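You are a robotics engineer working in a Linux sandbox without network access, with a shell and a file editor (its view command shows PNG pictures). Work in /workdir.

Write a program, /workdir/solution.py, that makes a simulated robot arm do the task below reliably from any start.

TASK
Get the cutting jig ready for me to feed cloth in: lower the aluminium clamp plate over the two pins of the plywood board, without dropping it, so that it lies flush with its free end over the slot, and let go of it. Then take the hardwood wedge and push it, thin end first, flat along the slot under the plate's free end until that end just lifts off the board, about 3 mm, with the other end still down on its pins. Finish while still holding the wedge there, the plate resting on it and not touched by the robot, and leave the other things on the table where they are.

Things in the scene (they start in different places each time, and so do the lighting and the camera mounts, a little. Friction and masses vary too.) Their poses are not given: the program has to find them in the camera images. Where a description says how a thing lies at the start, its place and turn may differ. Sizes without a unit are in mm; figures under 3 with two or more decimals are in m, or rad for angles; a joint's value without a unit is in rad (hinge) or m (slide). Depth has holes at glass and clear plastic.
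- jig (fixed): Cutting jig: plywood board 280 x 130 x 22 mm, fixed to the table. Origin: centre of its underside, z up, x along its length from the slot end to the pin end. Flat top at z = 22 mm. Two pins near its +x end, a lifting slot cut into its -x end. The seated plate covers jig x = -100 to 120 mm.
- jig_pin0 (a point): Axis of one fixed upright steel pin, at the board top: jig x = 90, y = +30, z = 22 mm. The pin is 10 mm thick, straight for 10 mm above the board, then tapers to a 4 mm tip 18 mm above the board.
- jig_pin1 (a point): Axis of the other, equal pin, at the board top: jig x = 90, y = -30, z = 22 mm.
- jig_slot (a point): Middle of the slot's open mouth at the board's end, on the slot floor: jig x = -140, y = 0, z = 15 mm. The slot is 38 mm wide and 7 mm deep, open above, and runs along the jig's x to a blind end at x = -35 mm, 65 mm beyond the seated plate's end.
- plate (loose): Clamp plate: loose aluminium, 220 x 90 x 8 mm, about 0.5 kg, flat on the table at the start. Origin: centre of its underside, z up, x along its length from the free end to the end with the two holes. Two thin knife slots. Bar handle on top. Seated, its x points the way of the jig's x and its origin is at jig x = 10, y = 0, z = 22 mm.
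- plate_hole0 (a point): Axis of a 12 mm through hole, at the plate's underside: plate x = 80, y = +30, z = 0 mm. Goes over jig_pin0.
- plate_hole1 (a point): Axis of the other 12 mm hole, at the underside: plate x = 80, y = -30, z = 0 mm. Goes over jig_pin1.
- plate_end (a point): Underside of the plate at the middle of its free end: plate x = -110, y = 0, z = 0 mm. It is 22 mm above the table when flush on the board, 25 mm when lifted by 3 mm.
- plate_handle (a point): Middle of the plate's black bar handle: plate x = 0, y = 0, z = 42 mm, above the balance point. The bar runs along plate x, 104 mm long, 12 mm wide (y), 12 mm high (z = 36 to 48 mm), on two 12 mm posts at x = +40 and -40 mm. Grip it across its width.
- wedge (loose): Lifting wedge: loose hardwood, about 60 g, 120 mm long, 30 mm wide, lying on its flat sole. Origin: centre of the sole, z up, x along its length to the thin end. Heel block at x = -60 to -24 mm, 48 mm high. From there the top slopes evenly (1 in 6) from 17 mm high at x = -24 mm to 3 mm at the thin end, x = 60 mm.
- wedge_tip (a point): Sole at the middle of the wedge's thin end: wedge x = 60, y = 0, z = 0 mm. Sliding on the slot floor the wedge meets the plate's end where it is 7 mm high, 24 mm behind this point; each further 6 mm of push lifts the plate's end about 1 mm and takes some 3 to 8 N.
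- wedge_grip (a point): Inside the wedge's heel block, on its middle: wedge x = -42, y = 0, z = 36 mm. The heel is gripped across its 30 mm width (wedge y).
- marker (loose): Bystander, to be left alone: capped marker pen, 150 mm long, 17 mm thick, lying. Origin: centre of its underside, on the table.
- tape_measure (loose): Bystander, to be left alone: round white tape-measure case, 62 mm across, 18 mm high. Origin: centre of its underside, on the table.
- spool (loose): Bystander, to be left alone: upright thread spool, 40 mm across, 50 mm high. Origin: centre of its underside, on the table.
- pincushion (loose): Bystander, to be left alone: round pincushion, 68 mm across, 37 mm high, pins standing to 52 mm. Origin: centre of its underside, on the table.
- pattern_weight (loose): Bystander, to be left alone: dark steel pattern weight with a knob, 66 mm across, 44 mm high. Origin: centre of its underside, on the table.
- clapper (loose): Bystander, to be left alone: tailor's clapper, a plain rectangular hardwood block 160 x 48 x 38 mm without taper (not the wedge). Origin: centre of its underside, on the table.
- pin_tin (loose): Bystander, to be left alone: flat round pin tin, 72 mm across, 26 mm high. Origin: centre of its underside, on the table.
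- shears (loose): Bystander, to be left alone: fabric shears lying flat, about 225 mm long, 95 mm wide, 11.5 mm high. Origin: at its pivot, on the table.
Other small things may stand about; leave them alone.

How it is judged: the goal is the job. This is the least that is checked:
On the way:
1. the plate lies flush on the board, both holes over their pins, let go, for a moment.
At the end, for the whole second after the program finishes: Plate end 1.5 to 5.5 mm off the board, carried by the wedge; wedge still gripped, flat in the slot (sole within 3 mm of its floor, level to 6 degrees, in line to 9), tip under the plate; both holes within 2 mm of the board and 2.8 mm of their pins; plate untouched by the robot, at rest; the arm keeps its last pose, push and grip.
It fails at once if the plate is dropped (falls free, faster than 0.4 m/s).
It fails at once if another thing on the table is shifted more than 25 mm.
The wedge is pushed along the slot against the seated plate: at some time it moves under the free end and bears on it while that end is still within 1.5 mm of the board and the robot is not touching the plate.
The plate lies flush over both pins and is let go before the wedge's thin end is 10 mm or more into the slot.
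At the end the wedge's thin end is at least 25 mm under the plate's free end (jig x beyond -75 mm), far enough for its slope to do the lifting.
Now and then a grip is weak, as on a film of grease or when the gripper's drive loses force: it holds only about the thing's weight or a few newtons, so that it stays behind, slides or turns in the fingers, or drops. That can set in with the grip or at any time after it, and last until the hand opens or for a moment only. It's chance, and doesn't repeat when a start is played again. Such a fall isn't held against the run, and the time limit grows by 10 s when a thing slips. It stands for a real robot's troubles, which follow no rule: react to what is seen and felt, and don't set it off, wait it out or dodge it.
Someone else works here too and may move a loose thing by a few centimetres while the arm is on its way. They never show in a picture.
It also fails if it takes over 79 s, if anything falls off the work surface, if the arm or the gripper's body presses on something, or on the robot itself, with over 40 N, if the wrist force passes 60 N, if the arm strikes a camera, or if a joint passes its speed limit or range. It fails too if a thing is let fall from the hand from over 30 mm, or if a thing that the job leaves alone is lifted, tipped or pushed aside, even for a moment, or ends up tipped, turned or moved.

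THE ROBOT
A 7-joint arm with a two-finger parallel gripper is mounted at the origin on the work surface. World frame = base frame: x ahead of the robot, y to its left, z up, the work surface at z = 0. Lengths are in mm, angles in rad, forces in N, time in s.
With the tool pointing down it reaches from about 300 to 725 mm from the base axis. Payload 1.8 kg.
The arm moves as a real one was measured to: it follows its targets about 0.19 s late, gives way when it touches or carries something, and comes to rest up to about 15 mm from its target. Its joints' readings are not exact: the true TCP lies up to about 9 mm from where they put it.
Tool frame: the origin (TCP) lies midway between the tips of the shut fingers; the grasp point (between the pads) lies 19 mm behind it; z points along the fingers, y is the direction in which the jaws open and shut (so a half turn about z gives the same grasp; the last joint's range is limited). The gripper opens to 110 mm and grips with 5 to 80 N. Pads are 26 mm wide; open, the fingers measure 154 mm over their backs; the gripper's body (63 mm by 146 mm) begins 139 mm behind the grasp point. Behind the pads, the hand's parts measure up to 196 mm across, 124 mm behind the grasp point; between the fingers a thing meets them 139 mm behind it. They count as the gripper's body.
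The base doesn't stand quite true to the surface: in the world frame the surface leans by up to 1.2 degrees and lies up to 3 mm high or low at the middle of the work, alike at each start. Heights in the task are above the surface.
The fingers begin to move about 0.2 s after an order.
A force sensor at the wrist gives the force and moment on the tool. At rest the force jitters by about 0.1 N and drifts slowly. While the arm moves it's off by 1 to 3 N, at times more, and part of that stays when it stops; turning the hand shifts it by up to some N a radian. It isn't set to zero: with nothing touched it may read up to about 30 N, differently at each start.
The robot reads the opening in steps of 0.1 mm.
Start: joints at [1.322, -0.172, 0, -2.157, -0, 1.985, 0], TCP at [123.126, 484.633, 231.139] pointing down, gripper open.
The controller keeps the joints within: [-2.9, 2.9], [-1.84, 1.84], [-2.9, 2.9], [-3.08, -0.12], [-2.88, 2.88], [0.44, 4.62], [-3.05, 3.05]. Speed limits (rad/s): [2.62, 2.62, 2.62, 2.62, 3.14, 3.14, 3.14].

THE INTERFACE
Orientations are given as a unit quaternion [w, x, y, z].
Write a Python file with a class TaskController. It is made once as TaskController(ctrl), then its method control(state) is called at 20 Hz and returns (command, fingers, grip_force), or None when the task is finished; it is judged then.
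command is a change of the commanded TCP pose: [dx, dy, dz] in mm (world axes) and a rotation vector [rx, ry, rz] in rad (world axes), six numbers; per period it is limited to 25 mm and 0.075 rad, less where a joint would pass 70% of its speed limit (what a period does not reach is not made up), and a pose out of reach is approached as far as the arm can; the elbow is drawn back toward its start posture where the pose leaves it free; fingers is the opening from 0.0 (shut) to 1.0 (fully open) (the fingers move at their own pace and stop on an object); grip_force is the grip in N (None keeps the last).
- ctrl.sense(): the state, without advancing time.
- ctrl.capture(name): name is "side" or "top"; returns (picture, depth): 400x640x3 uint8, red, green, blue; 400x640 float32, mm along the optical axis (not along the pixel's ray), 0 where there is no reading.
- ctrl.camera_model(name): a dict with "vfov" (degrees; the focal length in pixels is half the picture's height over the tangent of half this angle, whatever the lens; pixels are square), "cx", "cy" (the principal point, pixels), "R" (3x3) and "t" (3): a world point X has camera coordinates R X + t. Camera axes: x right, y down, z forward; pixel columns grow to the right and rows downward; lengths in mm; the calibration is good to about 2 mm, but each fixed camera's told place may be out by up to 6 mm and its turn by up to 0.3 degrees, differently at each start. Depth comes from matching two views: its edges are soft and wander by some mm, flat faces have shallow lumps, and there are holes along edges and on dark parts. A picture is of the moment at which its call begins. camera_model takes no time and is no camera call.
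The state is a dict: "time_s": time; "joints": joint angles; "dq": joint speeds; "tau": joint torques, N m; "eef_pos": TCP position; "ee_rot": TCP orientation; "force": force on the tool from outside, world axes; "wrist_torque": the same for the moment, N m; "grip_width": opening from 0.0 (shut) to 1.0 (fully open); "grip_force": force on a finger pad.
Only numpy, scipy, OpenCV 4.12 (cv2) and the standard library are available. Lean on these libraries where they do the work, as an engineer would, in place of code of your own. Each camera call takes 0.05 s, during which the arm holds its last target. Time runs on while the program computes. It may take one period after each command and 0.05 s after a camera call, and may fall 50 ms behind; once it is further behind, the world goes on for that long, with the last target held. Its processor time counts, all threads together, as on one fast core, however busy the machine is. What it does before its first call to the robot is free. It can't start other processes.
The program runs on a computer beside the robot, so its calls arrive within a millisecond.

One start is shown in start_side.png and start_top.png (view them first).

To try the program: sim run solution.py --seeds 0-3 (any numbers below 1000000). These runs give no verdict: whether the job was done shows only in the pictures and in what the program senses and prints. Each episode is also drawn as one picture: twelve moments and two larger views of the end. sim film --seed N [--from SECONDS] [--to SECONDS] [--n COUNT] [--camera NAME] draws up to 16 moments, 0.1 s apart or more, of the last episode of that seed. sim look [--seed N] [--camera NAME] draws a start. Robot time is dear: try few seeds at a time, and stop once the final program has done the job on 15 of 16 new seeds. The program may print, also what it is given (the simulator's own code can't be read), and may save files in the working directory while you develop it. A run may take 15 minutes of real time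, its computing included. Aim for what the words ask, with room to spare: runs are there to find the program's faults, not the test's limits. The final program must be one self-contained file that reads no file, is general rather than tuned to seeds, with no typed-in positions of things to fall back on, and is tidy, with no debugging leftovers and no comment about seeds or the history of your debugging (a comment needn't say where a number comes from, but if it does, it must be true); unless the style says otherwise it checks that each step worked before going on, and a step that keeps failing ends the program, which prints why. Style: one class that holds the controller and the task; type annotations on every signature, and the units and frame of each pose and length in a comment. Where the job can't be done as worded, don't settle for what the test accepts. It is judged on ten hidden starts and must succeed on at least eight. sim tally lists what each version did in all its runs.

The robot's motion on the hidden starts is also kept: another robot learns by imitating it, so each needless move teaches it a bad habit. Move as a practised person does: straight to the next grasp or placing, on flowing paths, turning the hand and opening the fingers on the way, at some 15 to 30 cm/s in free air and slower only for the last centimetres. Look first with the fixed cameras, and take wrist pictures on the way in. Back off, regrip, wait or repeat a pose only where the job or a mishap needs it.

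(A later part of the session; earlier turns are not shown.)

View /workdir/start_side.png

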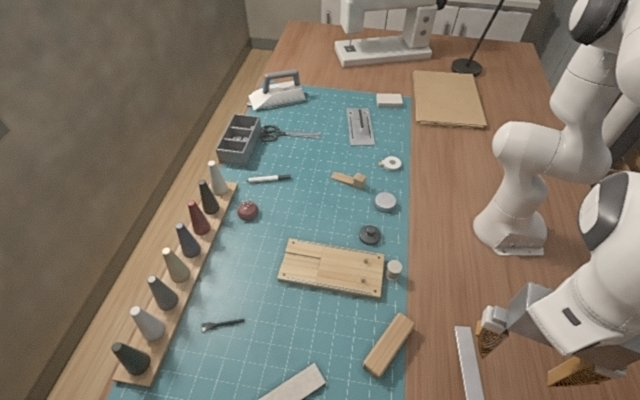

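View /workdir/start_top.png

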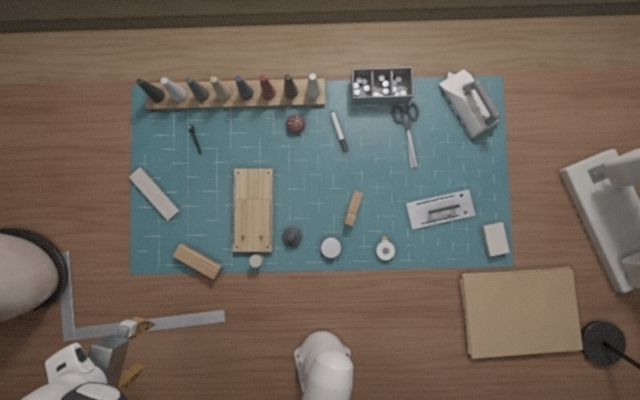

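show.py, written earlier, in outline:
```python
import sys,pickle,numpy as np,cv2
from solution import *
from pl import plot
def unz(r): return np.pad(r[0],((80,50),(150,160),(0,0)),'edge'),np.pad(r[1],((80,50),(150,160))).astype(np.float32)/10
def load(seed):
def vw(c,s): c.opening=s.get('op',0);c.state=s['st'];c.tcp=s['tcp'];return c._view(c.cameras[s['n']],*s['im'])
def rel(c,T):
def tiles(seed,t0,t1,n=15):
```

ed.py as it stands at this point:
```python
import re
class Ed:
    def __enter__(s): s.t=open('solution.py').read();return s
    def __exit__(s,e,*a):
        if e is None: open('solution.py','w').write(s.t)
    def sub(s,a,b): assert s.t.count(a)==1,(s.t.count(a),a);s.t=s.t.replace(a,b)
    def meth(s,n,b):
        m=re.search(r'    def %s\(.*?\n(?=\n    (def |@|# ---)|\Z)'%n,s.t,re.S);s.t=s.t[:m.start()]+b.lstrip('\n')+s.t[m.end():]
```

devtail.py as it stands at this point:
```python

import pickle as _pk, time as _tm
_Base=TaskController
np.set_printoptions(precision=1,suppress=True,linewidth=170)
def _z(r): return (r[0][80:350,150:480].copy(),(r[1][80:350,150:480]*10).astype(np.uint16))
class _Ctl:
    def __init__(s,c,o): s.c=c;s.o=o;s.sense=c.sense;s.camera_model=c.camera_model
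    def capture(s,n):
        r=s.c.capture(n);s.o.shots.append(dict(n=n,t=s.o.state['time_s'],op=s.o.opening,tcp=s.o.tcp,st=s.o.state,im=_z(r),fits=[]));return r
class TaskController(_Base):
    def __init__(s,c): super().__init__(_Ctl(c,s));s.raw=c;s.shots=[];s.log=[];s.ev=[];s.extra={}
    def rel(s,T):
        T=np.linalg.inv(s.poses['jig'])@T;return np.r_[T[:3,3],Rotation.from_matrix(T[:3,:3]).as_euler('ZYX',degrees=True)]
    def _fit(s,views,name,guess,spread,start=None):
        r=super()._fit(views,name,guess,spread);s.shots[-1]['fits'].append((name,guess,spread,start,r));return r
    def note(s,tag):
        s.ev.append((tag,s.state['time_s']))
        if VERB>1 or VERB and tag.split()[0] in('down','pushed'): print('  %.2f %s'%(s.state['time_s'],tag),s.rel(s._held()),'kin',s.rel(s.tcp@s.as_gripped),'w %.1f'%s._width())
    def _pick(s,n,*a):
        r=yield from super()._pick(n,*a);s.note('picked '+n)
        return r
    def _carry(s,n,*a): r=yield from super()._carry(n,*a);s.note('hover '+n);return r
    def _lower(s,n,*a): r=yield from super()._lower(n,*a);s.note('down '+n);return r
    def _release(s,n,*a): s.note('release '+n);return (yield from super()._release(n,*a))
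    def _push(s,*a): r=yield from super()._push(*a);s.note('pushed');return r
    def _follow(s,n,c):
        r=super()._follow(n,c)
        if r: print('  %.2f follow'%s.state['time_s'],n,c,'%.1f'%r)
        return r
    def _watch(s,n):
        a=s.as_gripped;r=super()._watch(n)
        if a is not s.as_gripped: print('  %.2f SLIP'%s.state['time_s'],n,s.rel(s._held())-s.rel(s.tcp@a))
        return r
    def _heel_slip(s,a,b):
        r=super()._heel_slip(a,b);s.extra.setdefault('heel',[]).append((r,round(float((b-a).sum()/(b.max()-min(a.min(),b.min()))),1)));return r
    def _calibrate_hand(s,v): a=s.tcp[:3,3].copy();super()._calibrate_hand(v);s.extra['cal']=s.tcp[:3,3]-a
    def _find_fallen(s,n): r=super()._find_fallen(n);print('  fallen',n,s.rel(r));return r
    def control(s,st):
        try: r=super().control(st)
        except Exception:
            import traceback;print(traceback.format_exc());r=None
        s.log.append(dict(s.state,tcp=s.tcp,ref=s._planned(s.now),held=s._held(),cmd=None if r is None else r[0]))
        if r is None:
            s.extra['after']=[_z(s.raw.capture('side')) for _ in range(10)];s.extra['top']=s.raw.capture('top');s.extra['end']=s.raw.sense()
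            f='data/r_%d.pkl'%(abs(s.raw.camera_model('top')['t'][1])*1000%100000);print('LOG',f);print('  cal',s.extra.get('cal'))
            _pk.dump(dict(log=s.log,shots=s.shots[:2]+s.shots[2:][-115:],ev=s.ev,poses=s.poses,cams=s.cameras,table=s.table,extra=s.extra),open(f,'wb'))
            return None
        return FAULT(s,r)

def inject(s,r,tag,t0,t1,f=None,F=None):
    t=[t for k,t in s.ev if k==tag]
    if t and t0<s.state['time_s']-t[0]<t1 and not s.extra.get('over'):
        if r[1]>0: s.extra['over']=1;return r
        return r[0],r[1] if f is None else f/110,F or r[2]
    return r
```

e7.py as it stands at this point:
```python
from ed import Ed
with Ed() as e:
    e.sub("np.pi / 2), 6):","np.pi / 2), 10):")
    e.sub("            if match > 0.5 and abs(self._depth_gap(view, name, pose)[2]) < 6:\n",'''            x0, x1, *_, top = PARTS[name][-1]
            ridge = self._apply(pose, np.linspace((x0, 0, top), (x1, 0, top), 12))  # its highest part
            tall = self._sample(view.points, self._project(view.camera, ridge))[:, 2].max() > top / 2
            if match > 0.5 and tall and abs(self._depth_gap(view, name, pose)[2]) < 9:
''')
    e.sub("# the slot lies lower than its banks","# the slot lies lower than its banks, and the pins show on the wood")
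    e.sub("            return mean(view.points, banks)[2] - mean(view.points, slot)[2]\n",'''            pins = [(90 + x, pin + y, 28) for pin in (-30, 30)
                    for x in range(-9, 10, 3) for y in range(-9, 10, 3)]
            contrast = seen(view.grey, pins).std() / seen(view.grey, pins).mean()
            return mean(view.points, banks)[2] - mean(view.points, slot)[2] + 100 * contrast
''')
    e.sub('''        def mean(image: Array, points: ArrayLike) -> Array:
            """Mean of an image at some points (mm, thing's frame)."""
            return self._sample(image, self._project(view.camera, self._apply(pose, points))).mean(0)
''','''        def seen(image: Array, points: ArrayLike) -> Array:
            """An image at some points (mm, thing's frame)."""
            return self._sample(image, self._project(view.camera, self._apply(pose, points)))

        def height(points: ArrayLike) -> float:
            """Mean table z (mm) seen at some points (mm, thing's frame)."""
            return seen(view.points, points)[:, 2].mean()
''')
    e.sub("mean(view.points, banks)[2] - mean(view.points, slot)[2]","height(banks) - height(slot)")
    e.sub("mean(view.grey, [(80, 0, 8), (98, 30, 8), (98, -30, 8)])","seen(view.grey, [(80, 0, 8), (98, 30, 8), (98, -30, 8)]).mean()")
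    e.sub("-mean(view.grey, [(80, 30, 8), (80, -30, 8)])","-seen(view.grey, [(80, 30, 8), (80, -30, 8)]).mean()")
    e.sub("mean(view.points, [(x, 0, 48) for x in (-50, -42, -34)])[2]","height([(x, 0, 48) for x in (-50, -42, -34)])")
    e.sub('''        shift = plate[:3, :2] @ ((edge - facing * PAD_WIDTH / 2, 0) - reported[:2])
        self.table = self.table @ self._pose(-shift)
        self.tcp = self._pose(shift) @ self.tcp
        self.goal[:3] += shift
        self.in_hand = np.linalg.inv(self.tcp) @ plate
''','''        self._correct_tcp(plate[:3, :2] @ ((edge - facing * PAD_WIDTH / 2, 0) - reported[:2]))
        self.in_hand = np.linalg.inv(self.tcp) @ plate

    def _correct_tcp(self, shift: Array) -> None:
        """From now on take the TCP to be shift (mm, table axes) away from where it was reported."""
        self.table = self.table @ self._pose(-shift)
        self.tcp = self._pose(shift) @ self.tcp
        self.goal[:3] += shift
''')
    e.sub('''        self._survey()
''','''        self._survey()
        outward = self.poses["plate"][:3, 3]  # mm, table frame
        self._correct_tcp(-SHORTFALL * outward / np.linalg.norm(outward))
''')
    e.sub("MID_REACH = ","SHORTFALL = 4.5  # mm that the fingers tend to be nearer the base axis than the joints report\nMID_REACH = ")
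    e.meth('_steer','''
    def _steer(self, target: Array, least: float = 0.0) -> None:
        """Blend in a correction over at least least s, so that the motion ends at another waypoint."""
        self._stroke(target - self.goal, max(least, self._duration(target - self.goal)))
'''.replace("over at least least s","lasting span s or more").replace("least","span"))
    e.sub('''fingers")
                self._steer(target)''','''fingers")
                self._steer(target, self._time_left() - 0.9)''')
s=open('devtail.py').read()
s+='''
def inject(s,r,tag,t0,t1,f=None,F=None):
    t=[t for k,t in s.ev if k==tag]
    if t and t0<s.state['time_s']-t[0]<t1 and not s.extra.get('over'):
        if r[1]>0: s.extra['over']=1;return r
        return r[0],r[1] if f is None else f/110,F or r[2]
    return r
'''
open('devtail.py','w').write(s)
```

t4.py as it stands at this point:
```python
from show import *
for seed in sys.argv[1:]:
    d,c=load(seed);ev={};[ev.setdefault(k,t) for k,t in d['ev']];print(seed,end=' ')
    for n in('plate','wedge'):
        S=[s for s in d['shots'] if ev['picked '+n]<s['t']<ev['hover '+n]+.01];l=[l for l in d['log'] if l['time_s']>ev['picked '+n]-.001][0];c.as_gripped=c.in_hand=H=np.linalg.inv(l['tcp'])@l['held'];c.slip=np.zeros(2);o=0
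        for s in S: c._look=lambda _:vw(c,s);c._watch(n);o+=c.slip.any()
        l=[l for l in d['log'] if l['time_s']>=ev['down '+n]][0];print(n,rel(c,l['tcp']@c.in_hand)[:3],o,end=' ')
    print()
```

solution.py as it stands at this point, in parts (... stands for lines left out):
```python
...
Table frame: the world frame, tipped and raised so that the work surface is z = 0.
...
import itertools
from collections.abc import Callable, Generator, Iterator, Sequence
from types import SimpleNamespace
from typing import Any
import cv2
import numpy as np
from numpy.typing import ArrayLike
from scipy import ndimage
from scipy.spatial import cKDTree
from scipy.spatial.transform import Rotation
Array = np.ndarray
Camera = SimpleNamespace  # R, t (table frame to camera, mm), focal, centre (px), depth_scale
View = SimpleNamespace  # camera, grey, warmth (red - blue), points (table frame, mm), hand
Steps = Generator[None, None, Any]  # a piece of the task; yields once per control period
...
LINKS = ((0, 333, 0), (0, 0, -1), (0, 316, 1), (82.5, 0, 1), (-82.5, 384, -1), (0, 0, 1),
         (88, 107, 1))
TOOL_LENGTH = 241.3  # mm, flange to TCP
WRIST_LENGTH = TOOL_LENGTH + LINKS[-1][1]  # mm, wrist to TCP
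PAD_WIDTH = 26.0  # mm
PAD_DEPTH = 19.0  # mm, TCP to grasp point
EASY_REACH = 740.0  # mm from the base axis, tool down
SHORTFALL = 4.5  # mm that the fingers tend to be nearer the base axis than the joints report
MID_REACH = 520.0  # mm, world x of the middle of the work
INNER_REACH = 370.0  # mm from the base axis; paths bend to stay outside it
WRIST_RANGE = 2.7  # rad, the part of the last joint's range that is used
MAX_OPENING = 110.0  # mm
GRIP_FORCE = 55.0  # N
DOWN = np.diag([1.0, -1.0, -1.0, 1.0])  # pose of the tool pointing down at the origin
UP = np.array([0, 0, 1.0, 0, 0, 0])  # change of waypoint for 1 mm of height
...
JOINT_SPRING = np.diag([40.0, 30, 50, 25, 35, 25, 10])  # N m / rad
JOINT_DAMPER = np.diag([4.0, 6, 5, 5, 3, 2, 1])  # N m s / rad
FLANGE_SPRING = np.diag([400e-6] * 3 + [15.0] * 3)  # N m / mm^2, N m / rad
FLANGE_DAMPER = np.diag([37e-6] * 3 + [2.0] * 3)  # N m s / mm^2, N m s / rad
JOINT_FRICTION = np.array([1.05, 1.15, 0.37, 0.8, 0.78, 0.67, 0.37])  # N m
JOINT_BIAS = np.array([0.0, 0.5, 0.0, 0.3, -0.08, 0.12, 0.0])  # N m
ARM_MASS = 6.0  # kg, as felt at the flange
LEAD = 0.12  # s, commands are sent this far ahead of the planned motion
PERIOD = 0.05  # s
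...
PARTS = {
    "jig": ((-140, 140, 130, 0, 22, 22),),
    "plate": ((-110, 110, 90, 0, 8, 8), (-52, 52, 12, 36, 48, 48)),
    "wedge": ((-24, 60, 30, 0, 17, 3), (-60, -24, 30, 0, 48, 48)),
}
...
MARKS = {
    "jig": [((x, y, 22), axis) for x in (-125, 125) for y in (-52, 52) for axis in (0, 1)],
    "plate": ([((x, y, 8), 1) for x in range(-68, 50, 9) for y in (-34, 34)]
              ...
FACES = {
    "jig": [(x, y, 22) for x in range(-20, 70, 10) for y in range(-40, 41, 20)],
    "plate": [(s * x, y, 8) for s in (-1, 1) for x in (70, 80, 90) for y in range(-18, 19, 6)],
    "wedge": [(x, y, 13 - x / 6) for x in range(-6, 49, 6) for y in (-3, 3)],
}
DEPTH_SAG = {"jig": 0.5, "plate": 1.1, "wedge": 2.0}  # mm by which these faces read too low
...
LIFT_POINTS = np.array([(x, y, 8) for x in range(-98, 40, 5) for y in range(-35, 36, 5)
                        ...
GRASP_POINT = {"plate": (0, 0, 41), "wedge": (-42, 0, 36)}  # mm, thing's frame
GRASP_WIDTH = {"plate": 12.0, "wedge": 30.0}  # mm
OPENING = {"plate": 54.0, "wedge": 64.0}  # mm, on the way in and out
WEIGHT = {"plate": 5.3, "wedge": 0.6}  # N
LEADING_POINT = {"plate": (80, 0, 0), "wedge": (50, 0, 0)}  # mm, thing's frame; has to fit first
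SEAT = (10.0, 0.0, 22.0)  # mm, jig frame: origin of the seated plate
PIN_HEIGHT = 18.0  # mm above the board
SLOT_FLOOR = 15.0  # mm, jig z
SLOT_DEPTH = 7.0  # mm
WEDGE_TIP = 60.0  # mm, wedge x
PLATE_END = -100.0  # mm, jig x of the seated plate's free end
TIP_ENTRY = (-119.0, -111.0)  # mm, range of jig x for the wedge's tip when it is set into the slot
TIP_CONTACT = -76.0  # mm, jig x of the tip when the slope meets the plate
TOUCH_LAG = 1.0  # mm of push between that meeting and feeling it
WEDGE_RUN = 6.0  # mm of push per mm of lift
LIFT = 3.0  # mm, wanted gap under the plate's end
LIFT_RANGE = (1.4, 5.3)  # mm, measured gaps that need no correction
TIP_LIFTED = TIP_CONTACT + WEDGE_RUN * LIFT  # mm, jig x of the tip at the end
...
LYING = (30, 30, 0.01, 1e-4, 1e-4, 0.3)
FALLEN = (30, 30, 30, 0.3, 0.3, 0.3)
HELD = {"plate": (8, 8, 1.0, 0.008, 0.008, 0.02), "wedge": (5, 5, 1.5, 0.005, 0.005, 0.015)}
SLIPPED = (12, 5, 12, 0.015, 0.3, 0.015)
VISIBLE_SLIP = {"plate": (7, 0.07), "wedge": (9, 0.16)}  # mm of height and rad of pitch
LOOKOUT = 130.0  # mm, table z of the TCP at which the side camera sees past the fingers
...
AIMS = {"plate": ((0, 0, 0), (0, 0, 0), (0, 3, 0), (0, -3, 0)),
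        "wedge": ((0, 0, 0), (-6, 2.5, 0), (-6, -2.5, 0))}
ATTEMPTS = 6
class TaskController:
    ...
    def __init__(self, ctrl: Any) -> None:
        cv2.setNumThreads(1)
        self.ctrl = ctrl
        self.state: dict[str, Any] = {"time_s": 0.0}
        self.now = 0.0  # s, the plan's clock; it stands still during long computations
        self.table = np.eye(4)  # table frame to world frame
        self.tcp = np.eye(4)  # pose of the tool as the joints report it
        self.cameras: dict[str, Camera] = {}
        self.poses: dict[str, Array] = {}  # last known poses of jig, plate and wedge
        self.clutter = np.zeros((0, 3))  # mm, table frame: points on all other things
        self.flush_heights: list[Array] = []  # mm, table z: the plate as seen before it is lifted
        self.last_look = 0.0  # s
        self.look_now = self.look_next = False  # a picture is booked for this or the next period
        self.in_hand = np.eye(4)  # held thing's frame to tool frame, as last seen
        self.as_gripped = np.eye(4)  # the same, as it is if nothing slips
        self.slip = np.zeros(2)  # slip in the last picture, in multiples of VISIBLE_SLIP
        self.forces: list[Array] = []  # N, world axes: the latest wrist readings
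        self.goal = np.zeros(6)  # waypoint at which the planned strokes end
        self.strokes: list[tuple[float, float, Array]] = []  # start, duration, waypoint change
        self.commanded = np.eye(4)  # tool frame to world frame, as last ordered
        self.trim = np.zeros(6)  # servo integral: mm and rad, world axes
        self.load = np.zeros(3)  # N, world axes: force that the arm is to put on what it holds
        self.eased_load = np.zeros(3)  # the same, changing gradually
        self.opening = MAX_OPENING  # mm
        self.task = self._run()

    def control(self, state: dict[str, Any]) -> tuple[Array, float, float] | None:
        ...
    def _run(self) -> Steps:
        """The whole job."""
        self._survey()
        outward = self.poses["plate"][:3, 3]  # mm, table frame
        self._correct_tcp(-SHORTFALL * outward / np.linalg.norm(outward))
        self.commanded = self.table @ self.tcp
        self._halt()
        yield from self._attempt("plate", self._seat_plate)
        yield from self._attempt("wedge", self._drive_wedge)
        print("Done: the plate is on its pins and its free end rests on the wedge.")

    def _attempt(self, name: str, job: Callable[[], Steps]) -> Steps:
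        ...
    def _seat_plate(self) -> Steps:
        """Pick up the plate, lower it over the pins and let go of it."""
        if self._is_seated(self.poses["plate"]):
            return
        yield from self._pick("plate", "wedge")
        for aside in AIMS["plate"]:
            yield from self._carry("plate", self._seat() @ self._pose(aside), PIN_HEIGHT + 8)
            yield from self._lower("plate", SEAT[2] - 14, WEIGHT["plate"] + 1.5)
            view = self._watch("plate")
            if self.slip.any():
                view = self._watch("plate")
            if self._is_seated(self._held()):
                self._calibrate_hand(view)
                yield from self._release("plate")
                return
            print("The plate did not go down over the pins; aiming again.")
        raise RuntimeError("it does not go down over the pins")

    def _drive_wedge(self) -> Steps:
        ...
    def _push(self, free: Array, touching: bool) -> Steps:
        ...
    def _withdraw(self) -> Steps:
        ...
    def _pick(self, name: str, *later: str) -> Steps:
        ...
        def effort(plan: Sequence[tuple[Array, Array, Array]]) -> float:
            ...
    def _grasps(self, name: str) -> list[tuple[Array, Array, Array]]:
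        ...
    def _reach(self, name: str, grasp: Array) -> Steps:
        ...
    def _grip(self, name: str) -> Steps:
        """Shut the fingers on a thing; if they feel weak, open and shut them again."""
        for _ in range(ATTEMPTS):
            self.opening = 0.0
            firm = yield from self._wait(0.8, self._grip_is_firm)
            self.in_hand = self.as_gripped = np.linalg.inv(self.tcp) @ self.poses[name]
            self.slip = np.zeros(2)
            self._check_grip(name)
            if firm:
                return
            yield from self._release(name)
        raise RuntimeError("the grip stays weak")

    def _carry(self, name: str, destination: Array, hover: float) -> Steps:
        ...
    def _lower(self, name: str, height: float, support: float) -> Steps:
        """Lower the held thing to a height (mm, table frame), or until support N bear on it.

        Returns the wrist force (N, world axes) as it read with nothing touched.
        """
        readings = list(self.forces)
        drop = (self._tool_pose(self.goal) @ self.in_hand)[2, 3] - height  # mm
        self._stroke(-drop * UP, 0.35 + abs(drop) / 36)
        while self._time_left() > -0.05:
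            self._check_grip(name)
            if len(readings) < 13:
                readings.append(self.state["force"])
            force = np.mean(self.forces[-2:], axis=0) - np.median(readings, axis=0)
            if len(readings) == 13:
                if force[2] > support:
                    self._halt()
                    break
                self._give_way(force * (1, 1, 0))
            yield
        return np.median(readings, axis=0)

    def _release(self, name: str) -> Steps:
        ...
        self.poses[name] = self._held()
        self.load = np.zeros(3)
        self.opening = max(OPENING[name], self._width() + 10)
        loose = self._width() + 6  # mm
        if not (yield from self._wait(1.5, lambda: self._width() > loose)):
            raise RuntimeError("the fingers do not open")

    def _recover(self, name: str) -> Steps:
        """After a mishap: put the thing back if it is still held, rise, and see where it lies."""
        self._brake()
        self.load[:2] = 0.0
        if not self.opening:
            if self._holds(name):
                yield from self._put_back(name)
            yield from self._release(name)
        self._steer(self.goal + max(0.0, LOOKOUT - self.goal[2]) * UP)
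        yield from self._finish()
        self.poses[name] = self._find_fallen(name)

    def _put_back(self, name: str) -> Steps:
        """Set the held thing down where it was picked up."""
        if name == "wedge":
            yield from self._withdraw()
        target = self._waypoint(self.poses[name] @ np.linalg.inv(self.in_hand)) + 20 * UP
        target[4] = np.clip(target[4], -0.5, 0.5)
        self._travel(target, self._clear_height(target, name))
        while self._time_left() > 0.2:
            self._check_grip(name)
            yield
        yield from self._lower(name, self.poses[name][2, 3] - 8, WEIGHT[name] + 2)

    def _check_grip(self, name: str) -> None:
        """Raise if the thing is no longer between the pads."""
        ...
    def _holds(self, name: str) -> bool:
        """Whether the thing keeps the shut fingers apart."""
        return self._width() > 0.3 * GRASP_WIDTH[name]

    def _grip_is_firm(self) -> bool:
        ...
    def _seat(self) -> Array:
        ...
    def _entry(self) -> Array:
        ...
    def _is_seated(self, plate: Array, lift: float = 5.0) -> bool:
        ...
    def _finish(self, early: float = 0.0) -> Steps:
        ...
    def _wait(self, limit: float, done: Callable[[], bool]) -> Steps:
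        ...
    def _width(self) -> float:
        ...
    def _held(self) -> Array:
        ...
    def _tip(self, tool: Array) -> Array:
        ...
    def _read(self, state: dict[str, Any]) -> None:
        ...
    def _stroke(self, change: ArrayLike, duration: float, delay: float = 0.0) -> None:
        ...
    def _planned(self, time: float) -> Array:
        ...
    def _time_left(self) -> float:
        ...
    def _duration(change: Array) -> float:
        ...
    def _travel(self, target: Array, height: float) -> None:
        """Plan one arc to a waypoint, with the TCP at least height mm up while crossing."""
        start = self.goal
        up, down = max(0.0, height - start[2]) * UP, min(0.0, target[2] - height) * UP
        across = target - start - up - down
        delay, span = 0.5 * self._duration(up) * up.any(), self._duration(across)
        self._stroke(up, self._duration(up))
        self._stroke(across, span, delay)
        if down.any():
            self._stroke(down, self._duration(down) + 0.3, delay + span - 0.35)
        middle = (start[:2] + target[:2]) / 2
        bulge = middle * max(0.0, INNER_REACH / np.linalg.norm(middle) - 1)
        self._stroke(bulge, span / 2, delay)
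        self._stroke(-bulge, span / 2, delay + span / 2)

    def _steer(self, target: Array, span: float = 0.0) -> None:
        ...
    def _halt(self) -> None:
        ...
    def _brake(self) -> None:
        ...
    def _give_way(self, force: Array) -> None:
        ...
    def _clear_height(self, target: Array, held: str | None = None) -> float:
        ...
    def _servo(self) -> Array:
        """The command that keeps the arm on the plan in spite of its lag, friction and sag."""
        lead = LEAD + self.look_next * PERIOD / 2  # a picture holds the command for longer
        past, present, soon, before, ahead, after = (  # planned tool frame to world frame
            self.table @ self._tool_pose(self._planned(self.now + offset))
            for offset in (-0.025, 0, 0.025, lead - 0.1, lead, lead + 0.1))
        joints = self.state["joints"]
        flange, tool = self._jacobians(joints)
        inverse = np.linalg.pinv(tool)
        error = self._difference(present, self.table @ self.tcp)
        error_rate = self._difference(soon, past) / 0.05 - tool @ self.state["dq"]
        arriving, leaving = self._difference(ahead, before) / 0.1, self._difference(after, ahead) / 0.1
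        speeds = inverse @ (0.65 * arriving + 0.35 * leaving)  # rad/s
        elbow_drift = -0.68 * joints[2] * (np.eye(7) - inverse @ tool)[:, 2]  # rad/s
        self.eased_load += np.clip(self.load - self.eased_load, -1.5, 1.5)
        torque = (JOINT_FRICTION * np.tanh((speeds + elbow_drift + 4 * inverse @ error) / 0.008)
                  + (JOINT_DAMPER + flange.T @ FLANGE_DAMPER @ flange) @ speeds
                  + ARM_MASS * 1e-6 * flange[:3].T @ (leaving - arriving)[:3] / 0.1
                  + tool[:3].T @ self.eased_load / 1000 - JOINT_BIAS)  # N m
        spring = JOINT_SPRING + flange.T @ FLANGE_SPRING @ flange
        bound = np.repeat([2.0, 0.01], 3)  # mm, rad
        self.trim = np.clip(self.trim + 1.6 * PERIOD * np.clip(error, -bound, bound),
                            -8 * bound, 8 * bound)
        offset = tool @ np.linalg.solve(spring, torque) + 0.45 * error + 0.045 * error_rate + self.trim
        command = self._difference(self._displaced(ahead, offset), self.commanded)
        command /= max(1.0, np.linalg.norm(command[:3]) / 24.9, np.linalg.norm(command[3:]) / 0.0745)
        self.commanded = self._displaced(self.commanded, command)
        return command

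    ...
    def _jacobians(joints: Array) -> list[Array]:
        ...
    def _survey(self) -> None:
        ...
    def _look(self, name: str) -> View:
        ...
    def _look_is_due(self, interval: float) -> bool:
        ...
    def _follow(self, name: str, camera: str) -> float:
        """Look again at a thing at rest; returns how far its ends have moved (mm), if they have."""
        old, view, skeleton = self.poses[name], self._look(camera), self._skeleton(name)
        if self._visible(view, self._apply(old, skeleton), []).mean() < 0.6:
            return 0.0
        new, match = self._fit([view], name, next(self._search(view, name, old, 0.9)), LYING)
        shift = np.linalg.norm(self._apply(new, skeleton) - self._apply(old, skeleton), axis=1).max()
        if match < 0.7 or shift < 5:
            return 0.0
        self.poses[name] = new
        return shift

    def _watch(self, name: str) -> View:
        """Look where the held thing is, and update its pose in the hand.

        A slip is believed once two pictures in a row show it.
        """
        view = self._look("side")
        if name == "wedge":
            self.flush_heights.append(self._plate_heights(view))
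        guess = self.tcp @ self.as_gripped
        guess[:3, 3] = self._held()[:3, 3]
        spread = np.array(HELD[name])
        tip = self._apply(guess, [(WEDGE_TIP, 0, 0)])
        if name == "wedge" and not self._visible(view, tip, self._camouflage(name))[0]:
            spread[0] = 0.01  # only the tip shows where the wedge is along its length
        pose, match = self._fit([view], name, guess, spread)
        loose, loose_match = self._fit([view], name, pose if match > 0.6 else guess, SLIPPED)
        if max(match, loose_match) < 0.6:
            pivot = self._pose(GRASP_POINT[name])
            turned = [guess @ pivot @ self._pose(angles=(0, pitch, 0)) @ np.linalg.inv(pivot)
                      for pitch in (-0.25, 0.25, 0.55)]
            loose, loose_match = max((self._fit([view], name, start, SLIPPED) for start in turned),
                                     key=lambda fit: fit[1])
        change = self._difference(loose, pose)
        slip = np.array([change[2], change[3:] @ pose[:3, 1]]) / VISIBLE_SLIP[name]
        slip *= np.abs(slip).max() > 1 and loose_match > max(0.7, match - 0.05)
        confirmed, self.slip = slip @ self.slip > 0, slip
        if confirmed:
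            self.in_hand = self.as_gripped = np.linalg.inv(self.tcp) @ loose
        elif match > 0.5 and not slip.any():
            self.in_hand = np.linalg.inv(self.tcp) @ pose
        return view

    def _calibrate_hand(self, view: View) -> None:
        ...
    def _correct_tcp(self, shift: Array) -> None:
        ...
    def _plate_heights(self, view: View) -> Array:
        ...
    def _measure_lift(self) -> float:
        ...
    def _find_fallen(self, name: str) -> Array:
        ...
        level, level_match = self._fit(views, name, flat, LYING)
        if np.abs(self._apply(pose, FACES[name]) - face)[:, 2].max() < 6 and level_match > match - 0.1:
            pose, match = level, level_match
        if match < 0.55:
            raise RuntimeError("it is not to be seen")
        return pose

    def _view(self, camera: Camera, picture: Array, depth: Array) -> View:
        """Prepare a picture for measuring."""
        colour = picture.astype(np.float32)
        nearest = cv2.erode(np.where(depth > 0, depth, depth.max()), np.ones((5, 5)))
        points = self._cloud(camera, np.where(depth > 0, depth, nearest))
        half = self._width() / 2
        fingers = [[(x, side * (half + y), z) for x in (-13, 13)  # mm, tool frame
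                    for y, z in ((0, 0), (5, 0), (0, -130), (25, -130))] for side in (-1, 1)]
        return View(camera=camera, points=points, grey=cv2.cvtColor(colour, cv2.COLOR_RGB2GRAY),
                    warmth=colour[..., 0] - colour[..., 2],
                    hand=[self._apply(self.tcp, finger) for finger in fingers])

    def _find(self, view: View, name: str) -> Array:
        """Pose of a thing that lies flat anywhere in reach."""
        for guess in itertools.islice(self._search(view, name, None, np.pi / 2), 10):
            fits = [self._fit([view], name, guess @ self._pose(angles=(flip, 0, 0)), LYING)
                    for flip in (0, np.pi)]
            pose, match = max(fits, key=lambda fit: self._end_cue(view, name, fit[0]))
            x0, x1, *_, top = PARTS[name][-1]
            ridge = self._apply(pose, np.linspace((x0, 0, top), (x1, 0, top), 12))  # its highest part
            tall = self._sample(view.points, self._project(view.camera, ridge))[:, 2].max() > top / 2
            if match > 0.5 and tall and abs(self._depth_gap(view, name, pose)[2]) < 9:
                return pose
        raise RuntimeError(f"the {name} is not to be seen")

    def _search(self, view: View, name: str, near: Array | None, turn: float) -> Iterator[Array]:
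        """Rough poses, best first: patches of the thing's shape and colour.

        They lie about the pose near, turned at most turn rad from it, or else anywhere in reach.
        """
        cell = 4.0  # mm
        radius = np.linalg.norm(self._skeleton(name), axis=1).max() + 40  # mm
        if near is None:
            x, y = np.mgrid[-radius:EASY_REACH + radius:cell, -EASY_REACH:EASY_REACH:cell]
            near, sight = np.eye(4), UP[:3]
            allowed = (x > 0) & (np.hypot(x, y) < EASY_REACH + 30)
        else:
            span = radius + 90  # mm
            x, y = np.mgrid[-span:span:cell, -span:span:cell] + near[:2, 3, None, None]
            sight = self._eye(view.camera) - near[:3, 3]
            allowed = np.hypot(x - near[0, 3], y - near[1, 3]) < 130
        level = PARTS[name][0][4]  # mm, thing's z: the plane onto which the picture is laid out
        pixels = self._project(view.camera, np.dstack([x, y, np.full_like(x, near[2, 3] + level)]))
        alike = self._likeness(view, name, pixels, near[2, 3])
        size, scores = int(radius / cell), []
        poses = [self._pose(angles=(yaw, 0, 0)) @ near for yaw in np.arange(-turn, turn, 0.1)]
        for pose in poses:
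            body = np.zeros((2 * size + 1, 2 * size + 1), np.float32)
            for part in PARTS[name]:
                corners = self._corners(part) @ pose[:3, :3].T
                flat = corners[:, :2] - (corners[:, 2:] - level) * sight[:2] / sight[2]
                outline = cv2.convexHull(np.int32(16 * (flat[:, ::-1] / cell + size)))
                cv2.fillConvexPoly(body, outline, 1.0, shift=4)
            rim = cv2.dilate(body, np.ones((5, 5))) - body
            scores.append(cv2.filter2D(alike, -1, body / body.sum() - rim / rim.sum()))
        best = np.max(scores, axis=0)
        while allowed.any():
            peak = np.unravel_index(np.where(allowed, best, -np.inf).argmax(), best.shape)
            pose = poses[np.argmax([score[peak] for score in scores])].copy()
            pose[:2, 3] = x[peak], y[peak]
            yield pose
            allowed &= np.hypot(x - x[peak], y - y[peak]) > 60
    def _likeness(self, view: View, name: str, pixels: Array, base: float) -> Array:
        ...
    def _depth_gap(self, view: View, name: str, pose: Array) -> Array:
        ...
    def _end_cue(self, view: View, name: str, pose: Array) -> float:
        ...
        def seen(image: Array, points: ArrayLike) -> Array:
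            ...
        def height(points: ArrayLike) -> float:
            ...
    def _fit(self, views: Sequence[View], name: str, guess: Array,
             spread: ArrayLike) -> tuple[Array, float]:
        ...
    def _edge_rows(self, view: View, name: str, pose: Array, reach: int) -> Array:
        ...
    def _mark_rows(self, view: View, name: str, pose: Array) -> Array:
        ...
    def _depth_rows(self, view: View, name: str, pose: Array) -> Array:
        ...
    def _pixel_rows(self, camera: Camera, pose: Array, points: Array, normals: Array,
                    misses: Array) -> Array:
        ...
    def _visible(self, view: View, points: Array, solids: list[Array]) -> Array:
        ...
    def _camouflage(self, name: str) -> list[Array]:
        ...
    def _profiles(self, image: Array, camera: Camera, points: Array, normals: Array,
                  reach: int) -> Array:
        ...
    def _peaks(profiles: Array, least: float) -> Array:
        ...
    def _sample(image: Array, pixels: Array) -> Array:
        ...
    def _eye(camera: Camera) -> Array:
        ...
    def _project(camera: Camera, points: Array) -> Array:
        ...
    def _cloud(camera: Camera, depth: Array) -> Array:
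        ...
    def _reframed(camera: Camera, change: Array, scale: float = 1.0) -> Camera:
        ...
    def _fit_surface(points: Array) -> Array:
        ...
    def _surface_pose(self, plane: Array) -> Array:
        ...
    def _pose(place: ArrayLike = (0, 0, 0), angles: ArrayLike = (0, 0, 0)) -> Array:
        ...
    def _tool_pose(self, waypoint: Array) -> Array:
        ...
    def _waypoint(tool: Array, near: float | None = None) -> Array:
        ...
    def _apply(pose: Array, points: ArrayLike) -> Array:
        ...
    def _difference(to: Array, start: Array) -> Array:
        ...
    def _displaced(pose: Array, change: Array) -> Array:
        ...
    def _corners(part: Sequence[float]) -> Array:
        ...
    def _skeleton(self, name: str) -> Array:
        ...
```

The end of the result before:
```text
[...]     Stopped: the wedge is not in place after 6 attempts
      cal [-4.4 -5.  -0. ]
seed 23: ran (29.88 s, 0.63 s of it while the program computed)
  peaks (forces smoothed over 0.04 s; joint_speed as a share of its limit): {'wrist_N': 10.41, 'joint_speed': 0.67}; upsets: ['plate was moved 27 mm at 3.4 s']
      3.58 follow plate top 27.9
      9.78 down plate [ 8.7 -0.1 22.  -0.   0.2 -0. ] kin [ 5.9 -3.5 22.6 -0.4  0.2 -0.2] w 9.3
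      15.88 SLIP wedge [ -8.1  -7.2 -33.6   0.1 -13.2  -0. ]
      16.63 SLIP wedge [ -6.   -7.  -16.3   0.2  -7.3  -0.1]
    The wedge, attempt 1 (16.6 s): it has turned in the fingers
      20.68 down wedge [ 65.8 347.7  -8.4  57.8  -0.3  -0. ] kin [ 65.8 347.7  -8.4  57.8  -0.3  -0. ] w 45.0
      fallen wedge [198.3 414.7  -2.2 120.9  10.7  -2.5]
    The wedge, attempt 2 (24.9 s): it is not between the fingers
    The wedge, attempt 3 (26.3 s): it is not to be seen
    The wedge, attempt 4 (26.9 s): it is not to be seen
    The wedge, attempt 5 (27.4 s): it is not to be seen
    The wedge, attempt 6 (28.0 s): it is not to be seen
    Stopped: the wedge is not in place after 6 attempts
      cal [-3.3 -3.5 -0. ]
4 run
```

```bash
cd /workdir; python3 show.py 21 12 43; python3 -c "
from show import *
save(tiles(20,11,11.2,1)+tiles(20,14,14.7,1)+tiles(21,31,42,8)+tiles(22,27.4,28.4,2)+tiles(23,21,26.3,8))
" ; ls -t pics | head; python3 - <<'E'
import sys;sys.argv=['']
from show import *
for seed in (20,3,4,6,8,10,13,21,22,23):
    try: d,c=load(seed)
    except Exception as x: print(seed,x);continue
    ev=dict(d['ev']);s=min(d['shots'],key=lambda s:abs(s['t']-ev['release plate']));v=vw(c,s);P=s['fits'][0][4][0];xs=np.arange(-40,41,4.)
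    print(seed,c._sample(v.warmth,c._project(v.camera,c._apply(P,np.c_[xs,0*xs-6,0*xs+42]))).round().astype(int),c._apply(np.linalg.inv(P),c._eye(v.camera))[0].round())
E
```

```text
film_67_23.png
film_67_22.png
film_67_21.png
film_67_20.png
film_63_19.png
film_63_18.png
film_63_17.png
z.png
p.png
film_36_16.png
20 [ -1  -6  -9 -10 -11 -10  -8  -6  -6  -8 -10 -12 -14 -13  -9  -2   4   6   7   7   6] 8.0
3 [ 6  8 14 22 30 38 44 48 48 46 41 37 31 24 16 10  6  5  6  6  6] 208.0
4 [-7 -8 -8 -6 -2  1  5  7 10 19 31 43 48 43 32 20 12  8  8  7  7] 156.0
6 [-32 -32 -31 -29 -27 -22 -13   4  25  45  56  55  44  28  16  10  10   9   8   7   7] 153.0
8 [-21 -20 -20 -20 -20 -20 -18 -12  -2  12  26  35  35  27  17  11   9   8   7   5   4] 146.0
10 [-1  2  9 16 21 24 28 32 38 42 43 40 32 21 11  6  5  3  3  2  2] 185.0
13 [13 13 14 14 17 26 42 58 70 74 75 72 65 51 34 22 17 15 14 14 14] 33.0
21 [Errno 2] No such file or directory: 'data/run21.pkl'
22 [-2 -2  0  1  5 12 21 28 31 32 32 28 23 15  8  3  1 -1 -2 -3 -3] 15.0
23 [ 8 10 14 19 25 28 31 32 32 31 30 28 24 19 15 11  8  8  6  5  5] 162.0
Traceback (most recent call last):
  File "/workdir/show.py", line 26, in <module>
    seed,t0,t1=sys.argv[1],float(sys.argv[2]),float(sys.argv[3]);save(tiles(seed,t0,t1));d,c=load(seed);L=[l for l in d['log'] if t0<=l['time_s']<=t1];R=c.poses['jig'][:3,:3];t=np.array([l['time_s'] for l in L]);P=np.array([l['tcp'][:3,3] for l in L])
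                                                                      ~~~~~^^^^^^^^^^^^
  File "/workdir/show.py", line 14, in tiles
    d,c=load(seed);S=[s for s in d['shots'][2:] if t0<=s['t']<=t1];S=[S[i] for i in np.unique(np.linspace(0,len(S)-1,n).round().astype(int))];o=[]
        ~~~~^^^^^^
  File "/workdir/show.py", line 7, in load
    d=pickle.load(open(f'data/run{seed}.pkl','rb'))
                  ~~~~^^^^^^^^^^^^^^^^^^^^^^^^^^^^
FileNotFoundError: [Errno 2] No such file or directory: 'data/run21.pkl'
Traceback (most recent call last):
  File "<string>", line 3, in <module>
    save(tiles(20,11,11.2,1)+tiles(20,14,14.7,1)+tiles(21,31,42,8)+tiles(22,27.4,28.4,2)+tiles(23,21,26.3,8))
                                                 ~~~~~^^^^^^^^^^^^
  File "/workdir/show.py", line 14, in tiles
    d,c=load(seed);S=[s for s in d['shots'][2:] if t0<=s['t']<=t1];S=[S[i] for i in np.unique(np.linspace(0,len(S)-1,n).round().astype(int))];o=[]
        ~~~~^^^^^^
  File "/workdir/show.py", line 7, in load
    d=pickle.load(open(f'data/run{seed}.pkl','rb'))
                  ~~~~^^^^^^^^^^^^^^^^^^^^^^^^^^^^
FileNotFoundError: [Errno 2] No such file or directory: 'data/run21.pkl'
```

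```bash
cd /workdir; python3 -c "
from show import *
save(tiles(20,11,11.2,1)+tiles(20,14,14.7,1)+tiles(22,27.4,28.4,2)+tiles(23,21,26.3,6))
"; f=$(sim film --seed 21 --from 31 --to 42.6 --n 12 | awk '{print $2}'); cp $f pics/f.png
```

View /workdir/pics/z.png

View /workdir/pics/f.png

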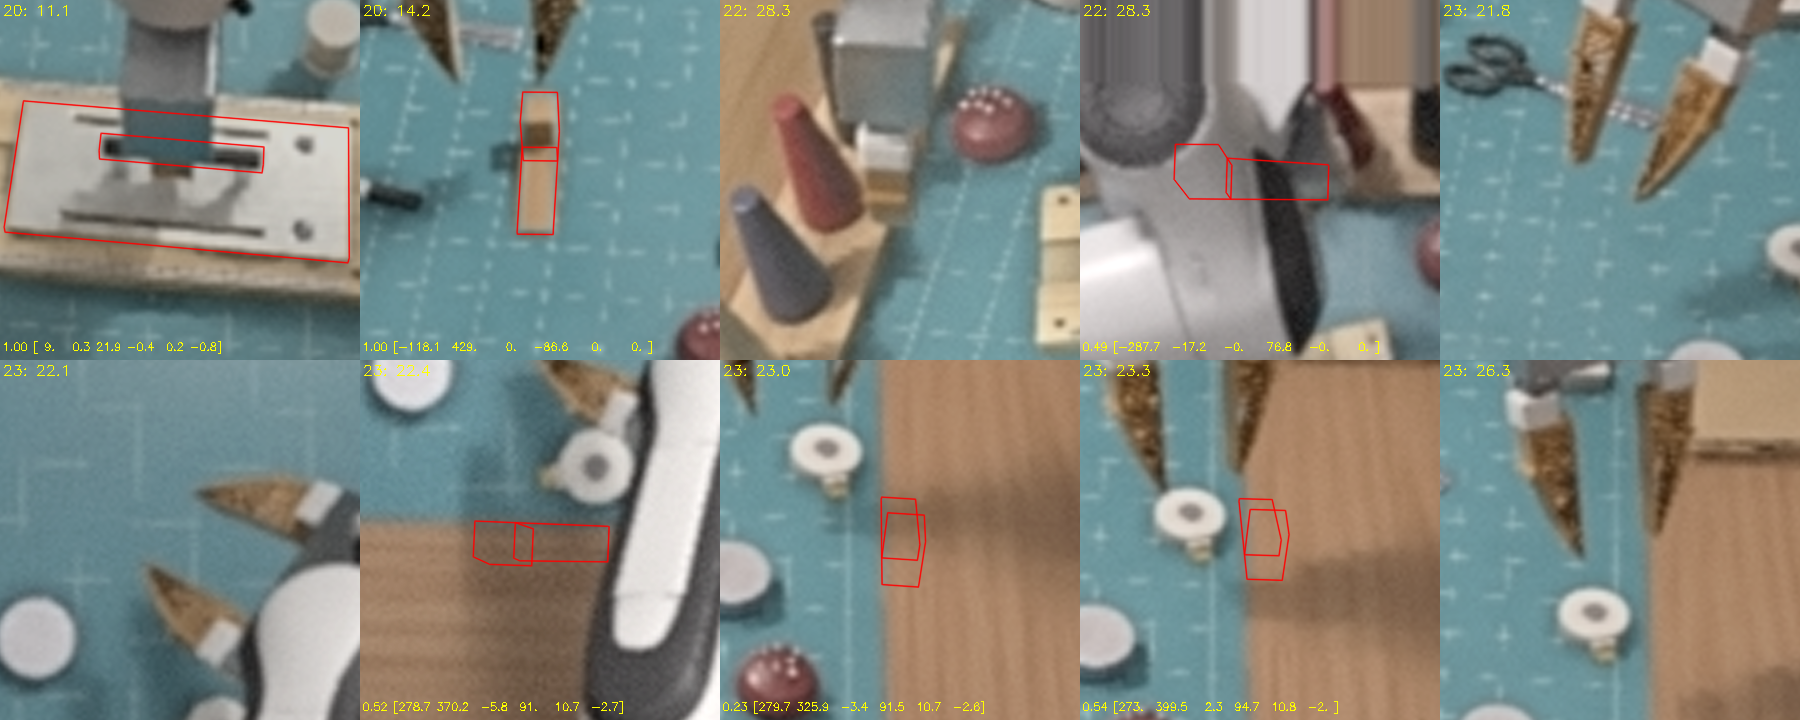

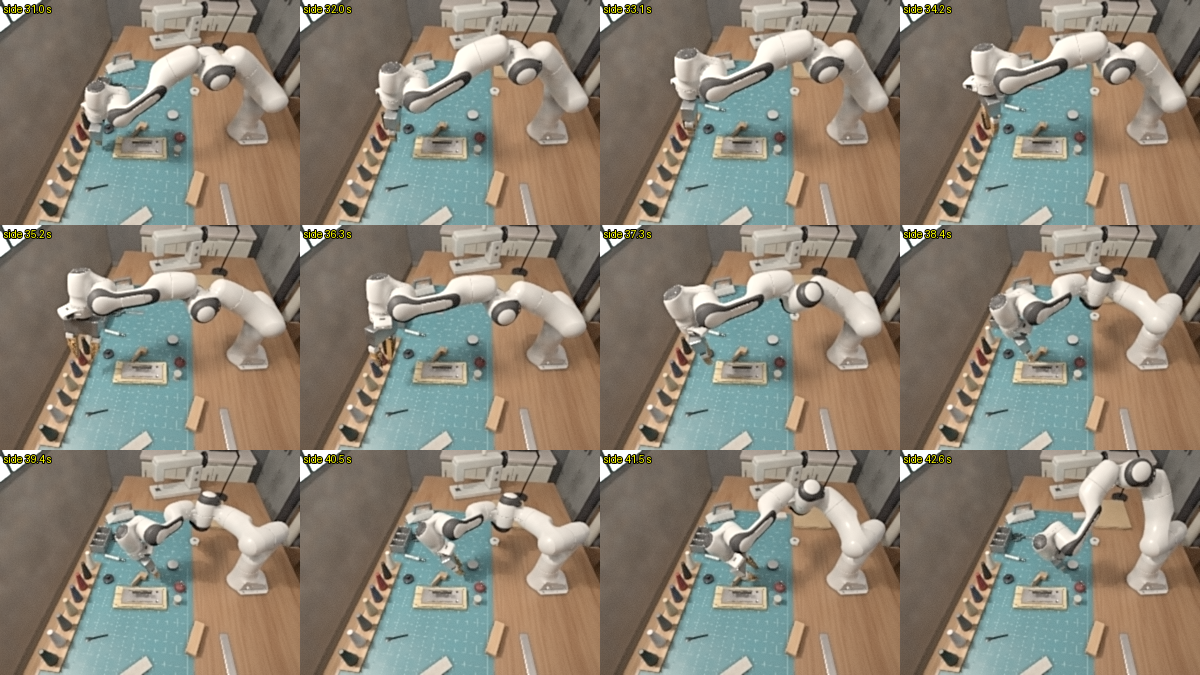

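```bash
cd /workdir; cat > e8.py <<'E'
from ed import Ed
with Ed() as e:
    e.meth('_find','''
    def _find(self, view: View, name: str) -> Array:
        """Pose of a thing that lies flat anywhere in reach."""
        for guess in itertools.islice(self._search(view, name, None, np.pi / 2), 10):
            pose, match = self._fit_either_way(view, name, guess)
            if match > 0.5 and self._is_plausible(view, name, pose):
                return pose
        raise RuntimeError(f"the {name} is not to be seen")

    def _find_fallen(self, name: str, last: Array | None) -> Array | None:
        """Pose of a thing that may lie tilted on something: about the pose last, or anywhere."""
        if last is None:
            views = [self._look("top"), self._look("side")]
            guesses = (self._fit_either_way(views[0], name, guess)[0]
                       for guess in self._search(views[0], name, None, np.pi / 2))
        else:
            views = [self._look("side"), self._look("top")]
            near = self._pose((*last[:2, 3], 0), (np.arctan2(last[1, 0], last[0, 0]), 0, 0))
            guesses = self._search(views[0], name, near, np.pi if name == "wedge" else 1.2)
        for flat in itertools.islice(guesses, 5):
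            # What lies on something else is nearer the camera, along the same line of sight.
            pose = self._pose(self._depth_gap(views[0], name, flat)) @ flat
            for _ in range(3):
                pose, match = self._fit(views, name, pose, FALLEN)
            level, level_match = self._fit(views, name, flat, LYING)
            raised = (self._apply(pose, FACES[name]) - self._apply(level, FACES[name]))[:, 2]  # mm
            if np.abs(raised).max() < 6 and level_match > match - 0.1:
                pose, match = level, level_match
            if match > 0.65 and self._is_plausible(views[0], name, pose):
                return pose
        return None

    def _fit_either_way(self, view: View, name: str, guess: Array) -> tuple[Array, float]:
        """Pose and match of a lying thing, from a guess that may be a half turn out."""
        fits = [self._fit([view], name, guess @ self._pose(angles=(flip, 0, 0)), LYING)
                for flip in (0, np.pi)]
        return max(fits, key=lambda fit: self._end_cue(view, name, fit[0]))

    def _is_plausible(self, view: View, name: str, pose: Array) -> bool:
        """Whether depth shows a thing's top face and its highest part where a pose puts them."""
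        x0, x1, *_, top = PARTS[name][-1]
        ridge = self._apply(pose, np.linspace((x0, 0, top), (x1, 0, top), 14))  # mm, table frame
        heights = self._sample(view.points, self._project(view.camera, ridge))[:, 2]
        return (heights - ridge[:, 2]).max() > -20 and abs(self._depth_gap(view, name, pose)[2]) < 9
''')
    a=e.t.index("    def _find_fallen(");b=e.t.index("    def _view(");e.t=e.t[:a]+e.t[b:]
    e.meth('_recover','''
    def _recover(self, name: str) -> Steps:
        """After a mishap: put the thing back if it is still held, rise, and see where it lies."""
        self._brake()
        self.load[:2] = 0.0
        if not self.opening:
            yield from self._wait(0.25, lambda: not self._holds(name))
            if self._holds(name):
                yield from self._put_back(name)
            yield from self._release(name)
        self._steer(self.goal + max(0.0, LOOKOUT - self.goal[2]) * UP)
        yield from self._finish()
        pose = self._find_fallen(name, self.poses[name])
        if pose is None:
            self._travel(self.home, self.home[2])
            yield from self._finish()
            pose = self._find_fallen(name, None)
        if pose is None:
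            raise RuntimeError("it is not to be seen lying upright")
        self.poses[name] = pose
''')
    e.sub("        self._halt()\n        yield from self._attempt","        self._halt()\n        self.home = self.goal.copy()\n        yield from self._attempt")
    e.sub("        self.goal = np.zeros(6)","        self.home = np.zeros(6)  # waypoint of the start, where the arm hides nothing\n        self.goal = np.zeros(6)")
    e.sub("return self._width() > 0.3 * GRASP_WIDTH[name]","return 0.3 * GRASP_WIDTH[name] < self._width() < GRASP_WIDTH[name] + 5")
    e.sub("Whether the thing keeps the shut fingers apart.","Whether the shut fingers stand about the thing's width apart.")
    e.sub("self._wait(0.8, self._grip_is_firm)","self._wait(0.8, lambda: self._grip_is_firm() and self._holds(name))")
    e.meth('_calibrate_hand','''
    def _note_fingers(self, view: View, plate: Array) -> None:
        """Record where along the handle the fingers are, if a view of the plate's pose shows it."""
        sight = (self._eye(view.camera) - plate[:3, 3]) @ plate[:3, :2]  # mm, plate x and y
        facing, side = np.sign(sight)
        along = facing * np.arange(40, -20, -0.5)  # mm, plate x
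        pixels = self._project(view.camera, self._apply(plate, [(x, 6 * side, 42) for x in along]))
        warmth = self._sample(view.warmth, pixels)
        # The orange pad's edge that faces the camera stands out against the black bar.
        edge = along[np.argmax(warmth > (warmth.max() + warmth[0]) / 2)]  # mm, plate x
        cover = self._sample(view.points, pixels[np.abs(along - edge) < 10])[:, 2].max() - plate[2, 3]
        if abs(sight[0]) < 0.6 * abs(sight[1]) and warmth.max() - warmth[0] > 12 and cover < 110:
            self.finger_places.append(edge - facing * PAD_WIDTH / 2)

    def _calibrate_hand(self) -> None:
        """Make the reported TCP agree with where the fingers were seen on the held plate."""
        plate = self._held()
        reported = np.linalg.inv(self.in_hand)[:2, 3]  # mm, plate frame
        seen = (np.median(self.finger_places[-5:] or reported[0]), 0)  # mm, plate frame
        self._correct_tcp(plate[:3, :2] @ np.clip(seen - reported, -10, 10))
        self.in_hand = np.linalg.inv(self.tcp) @ plate
''')
    e.sub('''            view = self._watch("plate")
            if self.slip.any():
                view = self._watch("plate")
            if self._is_seated(self._held()):
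                self._calibrate_hand(view)''','''            seen = self._watch("plate") or self._watch("plate")
            if seen and self._is_seated(self._held()):
                self._calibrate_hand()''')
    e.sub("def _watch(self, name: str) -> View:","def _watch(self, name: str) -> bool:")
    e.sub("and update its pose in the hand.\n","and update its pose in the hand; false if in doubt.\n")
    e.sub('''@ loose
        elif match > 0.5 and not slip.any():
            self.in_hand = np.linalg.inv(self.tcp) @ pose
        return view
''','''@ loose
            return True
        if match < 0.45 or slip.any():
            return False
        self.in_hand = np.linalg.inv(self.tcp) @ pose
        if name == "plate":
            self._note_fingers(view, pose)
        return True
''')
    e.sub("        self.last_look = 0.0","        self.finger_places: list[float] = []  # mm, plate x at which the fingers were seen\n        self.last_look = 0.0")
    e.sub('''        command = self._difference(self._displaced(ahead''','''        # A gross error means that the controller has cut commands short; those are made up.
        lost = error - np.clip(error, -10 * bound, 10 * bound)
        self.commanded = self._displaced(self.commanded, -0.1 * lost)
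        command = self._difference(self._displaced(ahead''')
    e.sub('''        start = self.goal
''','''        wrist = self._apply(self._tool_pose(target), (0, 0, -WRIST_LENGTH))  # mm, table frame
        if np.hypot(*wrist[:2]) > FULL_REACH:
            raise RuntimeError("the hand would have to go out of reach")
        start = self.goal
''')
    e.sub("SHORTFALL = ","FULL_REACH = 790.0  # mm, the same with the elbow nearly straight\nSHORTFALL = ")
    e.sub("        if match < 0.7 or shift < 5:","        if match < 0.65 or shift < 5 or not self._is_plausible(view, name, new):")
s=open('devtail.py').read()
s=s.replace("_calibrate_hand(s,v)","_calibrate_hand(s)").replace("_calibrate_hand(v)","_calibrate_hand()").replace("_find_fallen(s,n): r=super()._find_fallen(n);print('  fallen',n,s.rel(r))","_find_fallen(s,n,l): r=super()._find_fallen(n,l);print('  %.1f fallen'%s.state['time_s'],n,l is None,r if r is None else s.rel(r))")
open('devtail.py','w').write(s)
E
python3 e8.py; sed -i "s/^    print()/    print(np.array(c.finger_places))/" t4.py; sed -i "s/for n in('plate','wedge'):/for n in('plate',):/" t4.py; python3 t4.py 3 4 5 6 7 8 10 11 13 14 16 20 22 23
```

```text
3 plate [11.3 -1.2 22.1] 0 [-0.5 -4.  -2. ]
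4 plate [17.4  2.8 23. ] 0 [4.  5.  5.5 3.  2.5 3.  3.5 0.5 2.5 2.5]
5 plate [17.4 -1.3 21.9] 0 [-1.5 -0.5 -2.   1.   1.   0.5 -1. ]
6 plate [16.7  2.4 23.4] 1 [-3.  -3.  -3.  -2.5 -4.5 -3.  -3.5]
7 plate [12.8  1.  22.4] 0 [ 7.  6.  5. -7.]
8 plate [17.3  7.3 22.3] 1 [-0.5 -3.5 -1.5  0.5 -2.  -0.5  0.   0. ]
10 plate [17.3 -0.9 21.7] 0 [-0.5 -3.5 -2.  -2.5 -1.5 -2. ]
11 plate [14.7 -2.2 21.9] 0 [2.5 3.5 5.  4.  5.5]
13 plate [14.3 -8.5 22.3] 0 [2.5 3.  2.  2.5 1.5 2.  1.  1.5 1.5 0.5 0.5]
14 plate [12.2 -3.5 23.6] 0 [-5.  -6.5 -4.5 -4.5 -7. ]
16 plate [15.6  1.9 22. ] 0 [-1.5 -2.5  0.5 -0.5  0. ]
20 plate [39.2  7.2 22.4] 0 [-7.5 -6.5 -5.5 -5.5 -5.5 -4.5 -4.5 -5.  -5.5 -7. ]
22 plate [14.9  3.5 21.1] 0 [ 2.5  2.5  3.5  4.5 -4.5 -4.5 -2.5 -1.  -1.   0. ]
23 plate [11.8  3.6 22. ] 0 [-1.  -0.5 -1.5 -0.5 -2.  -3.5 -3.5 -2.  -2.5]
```

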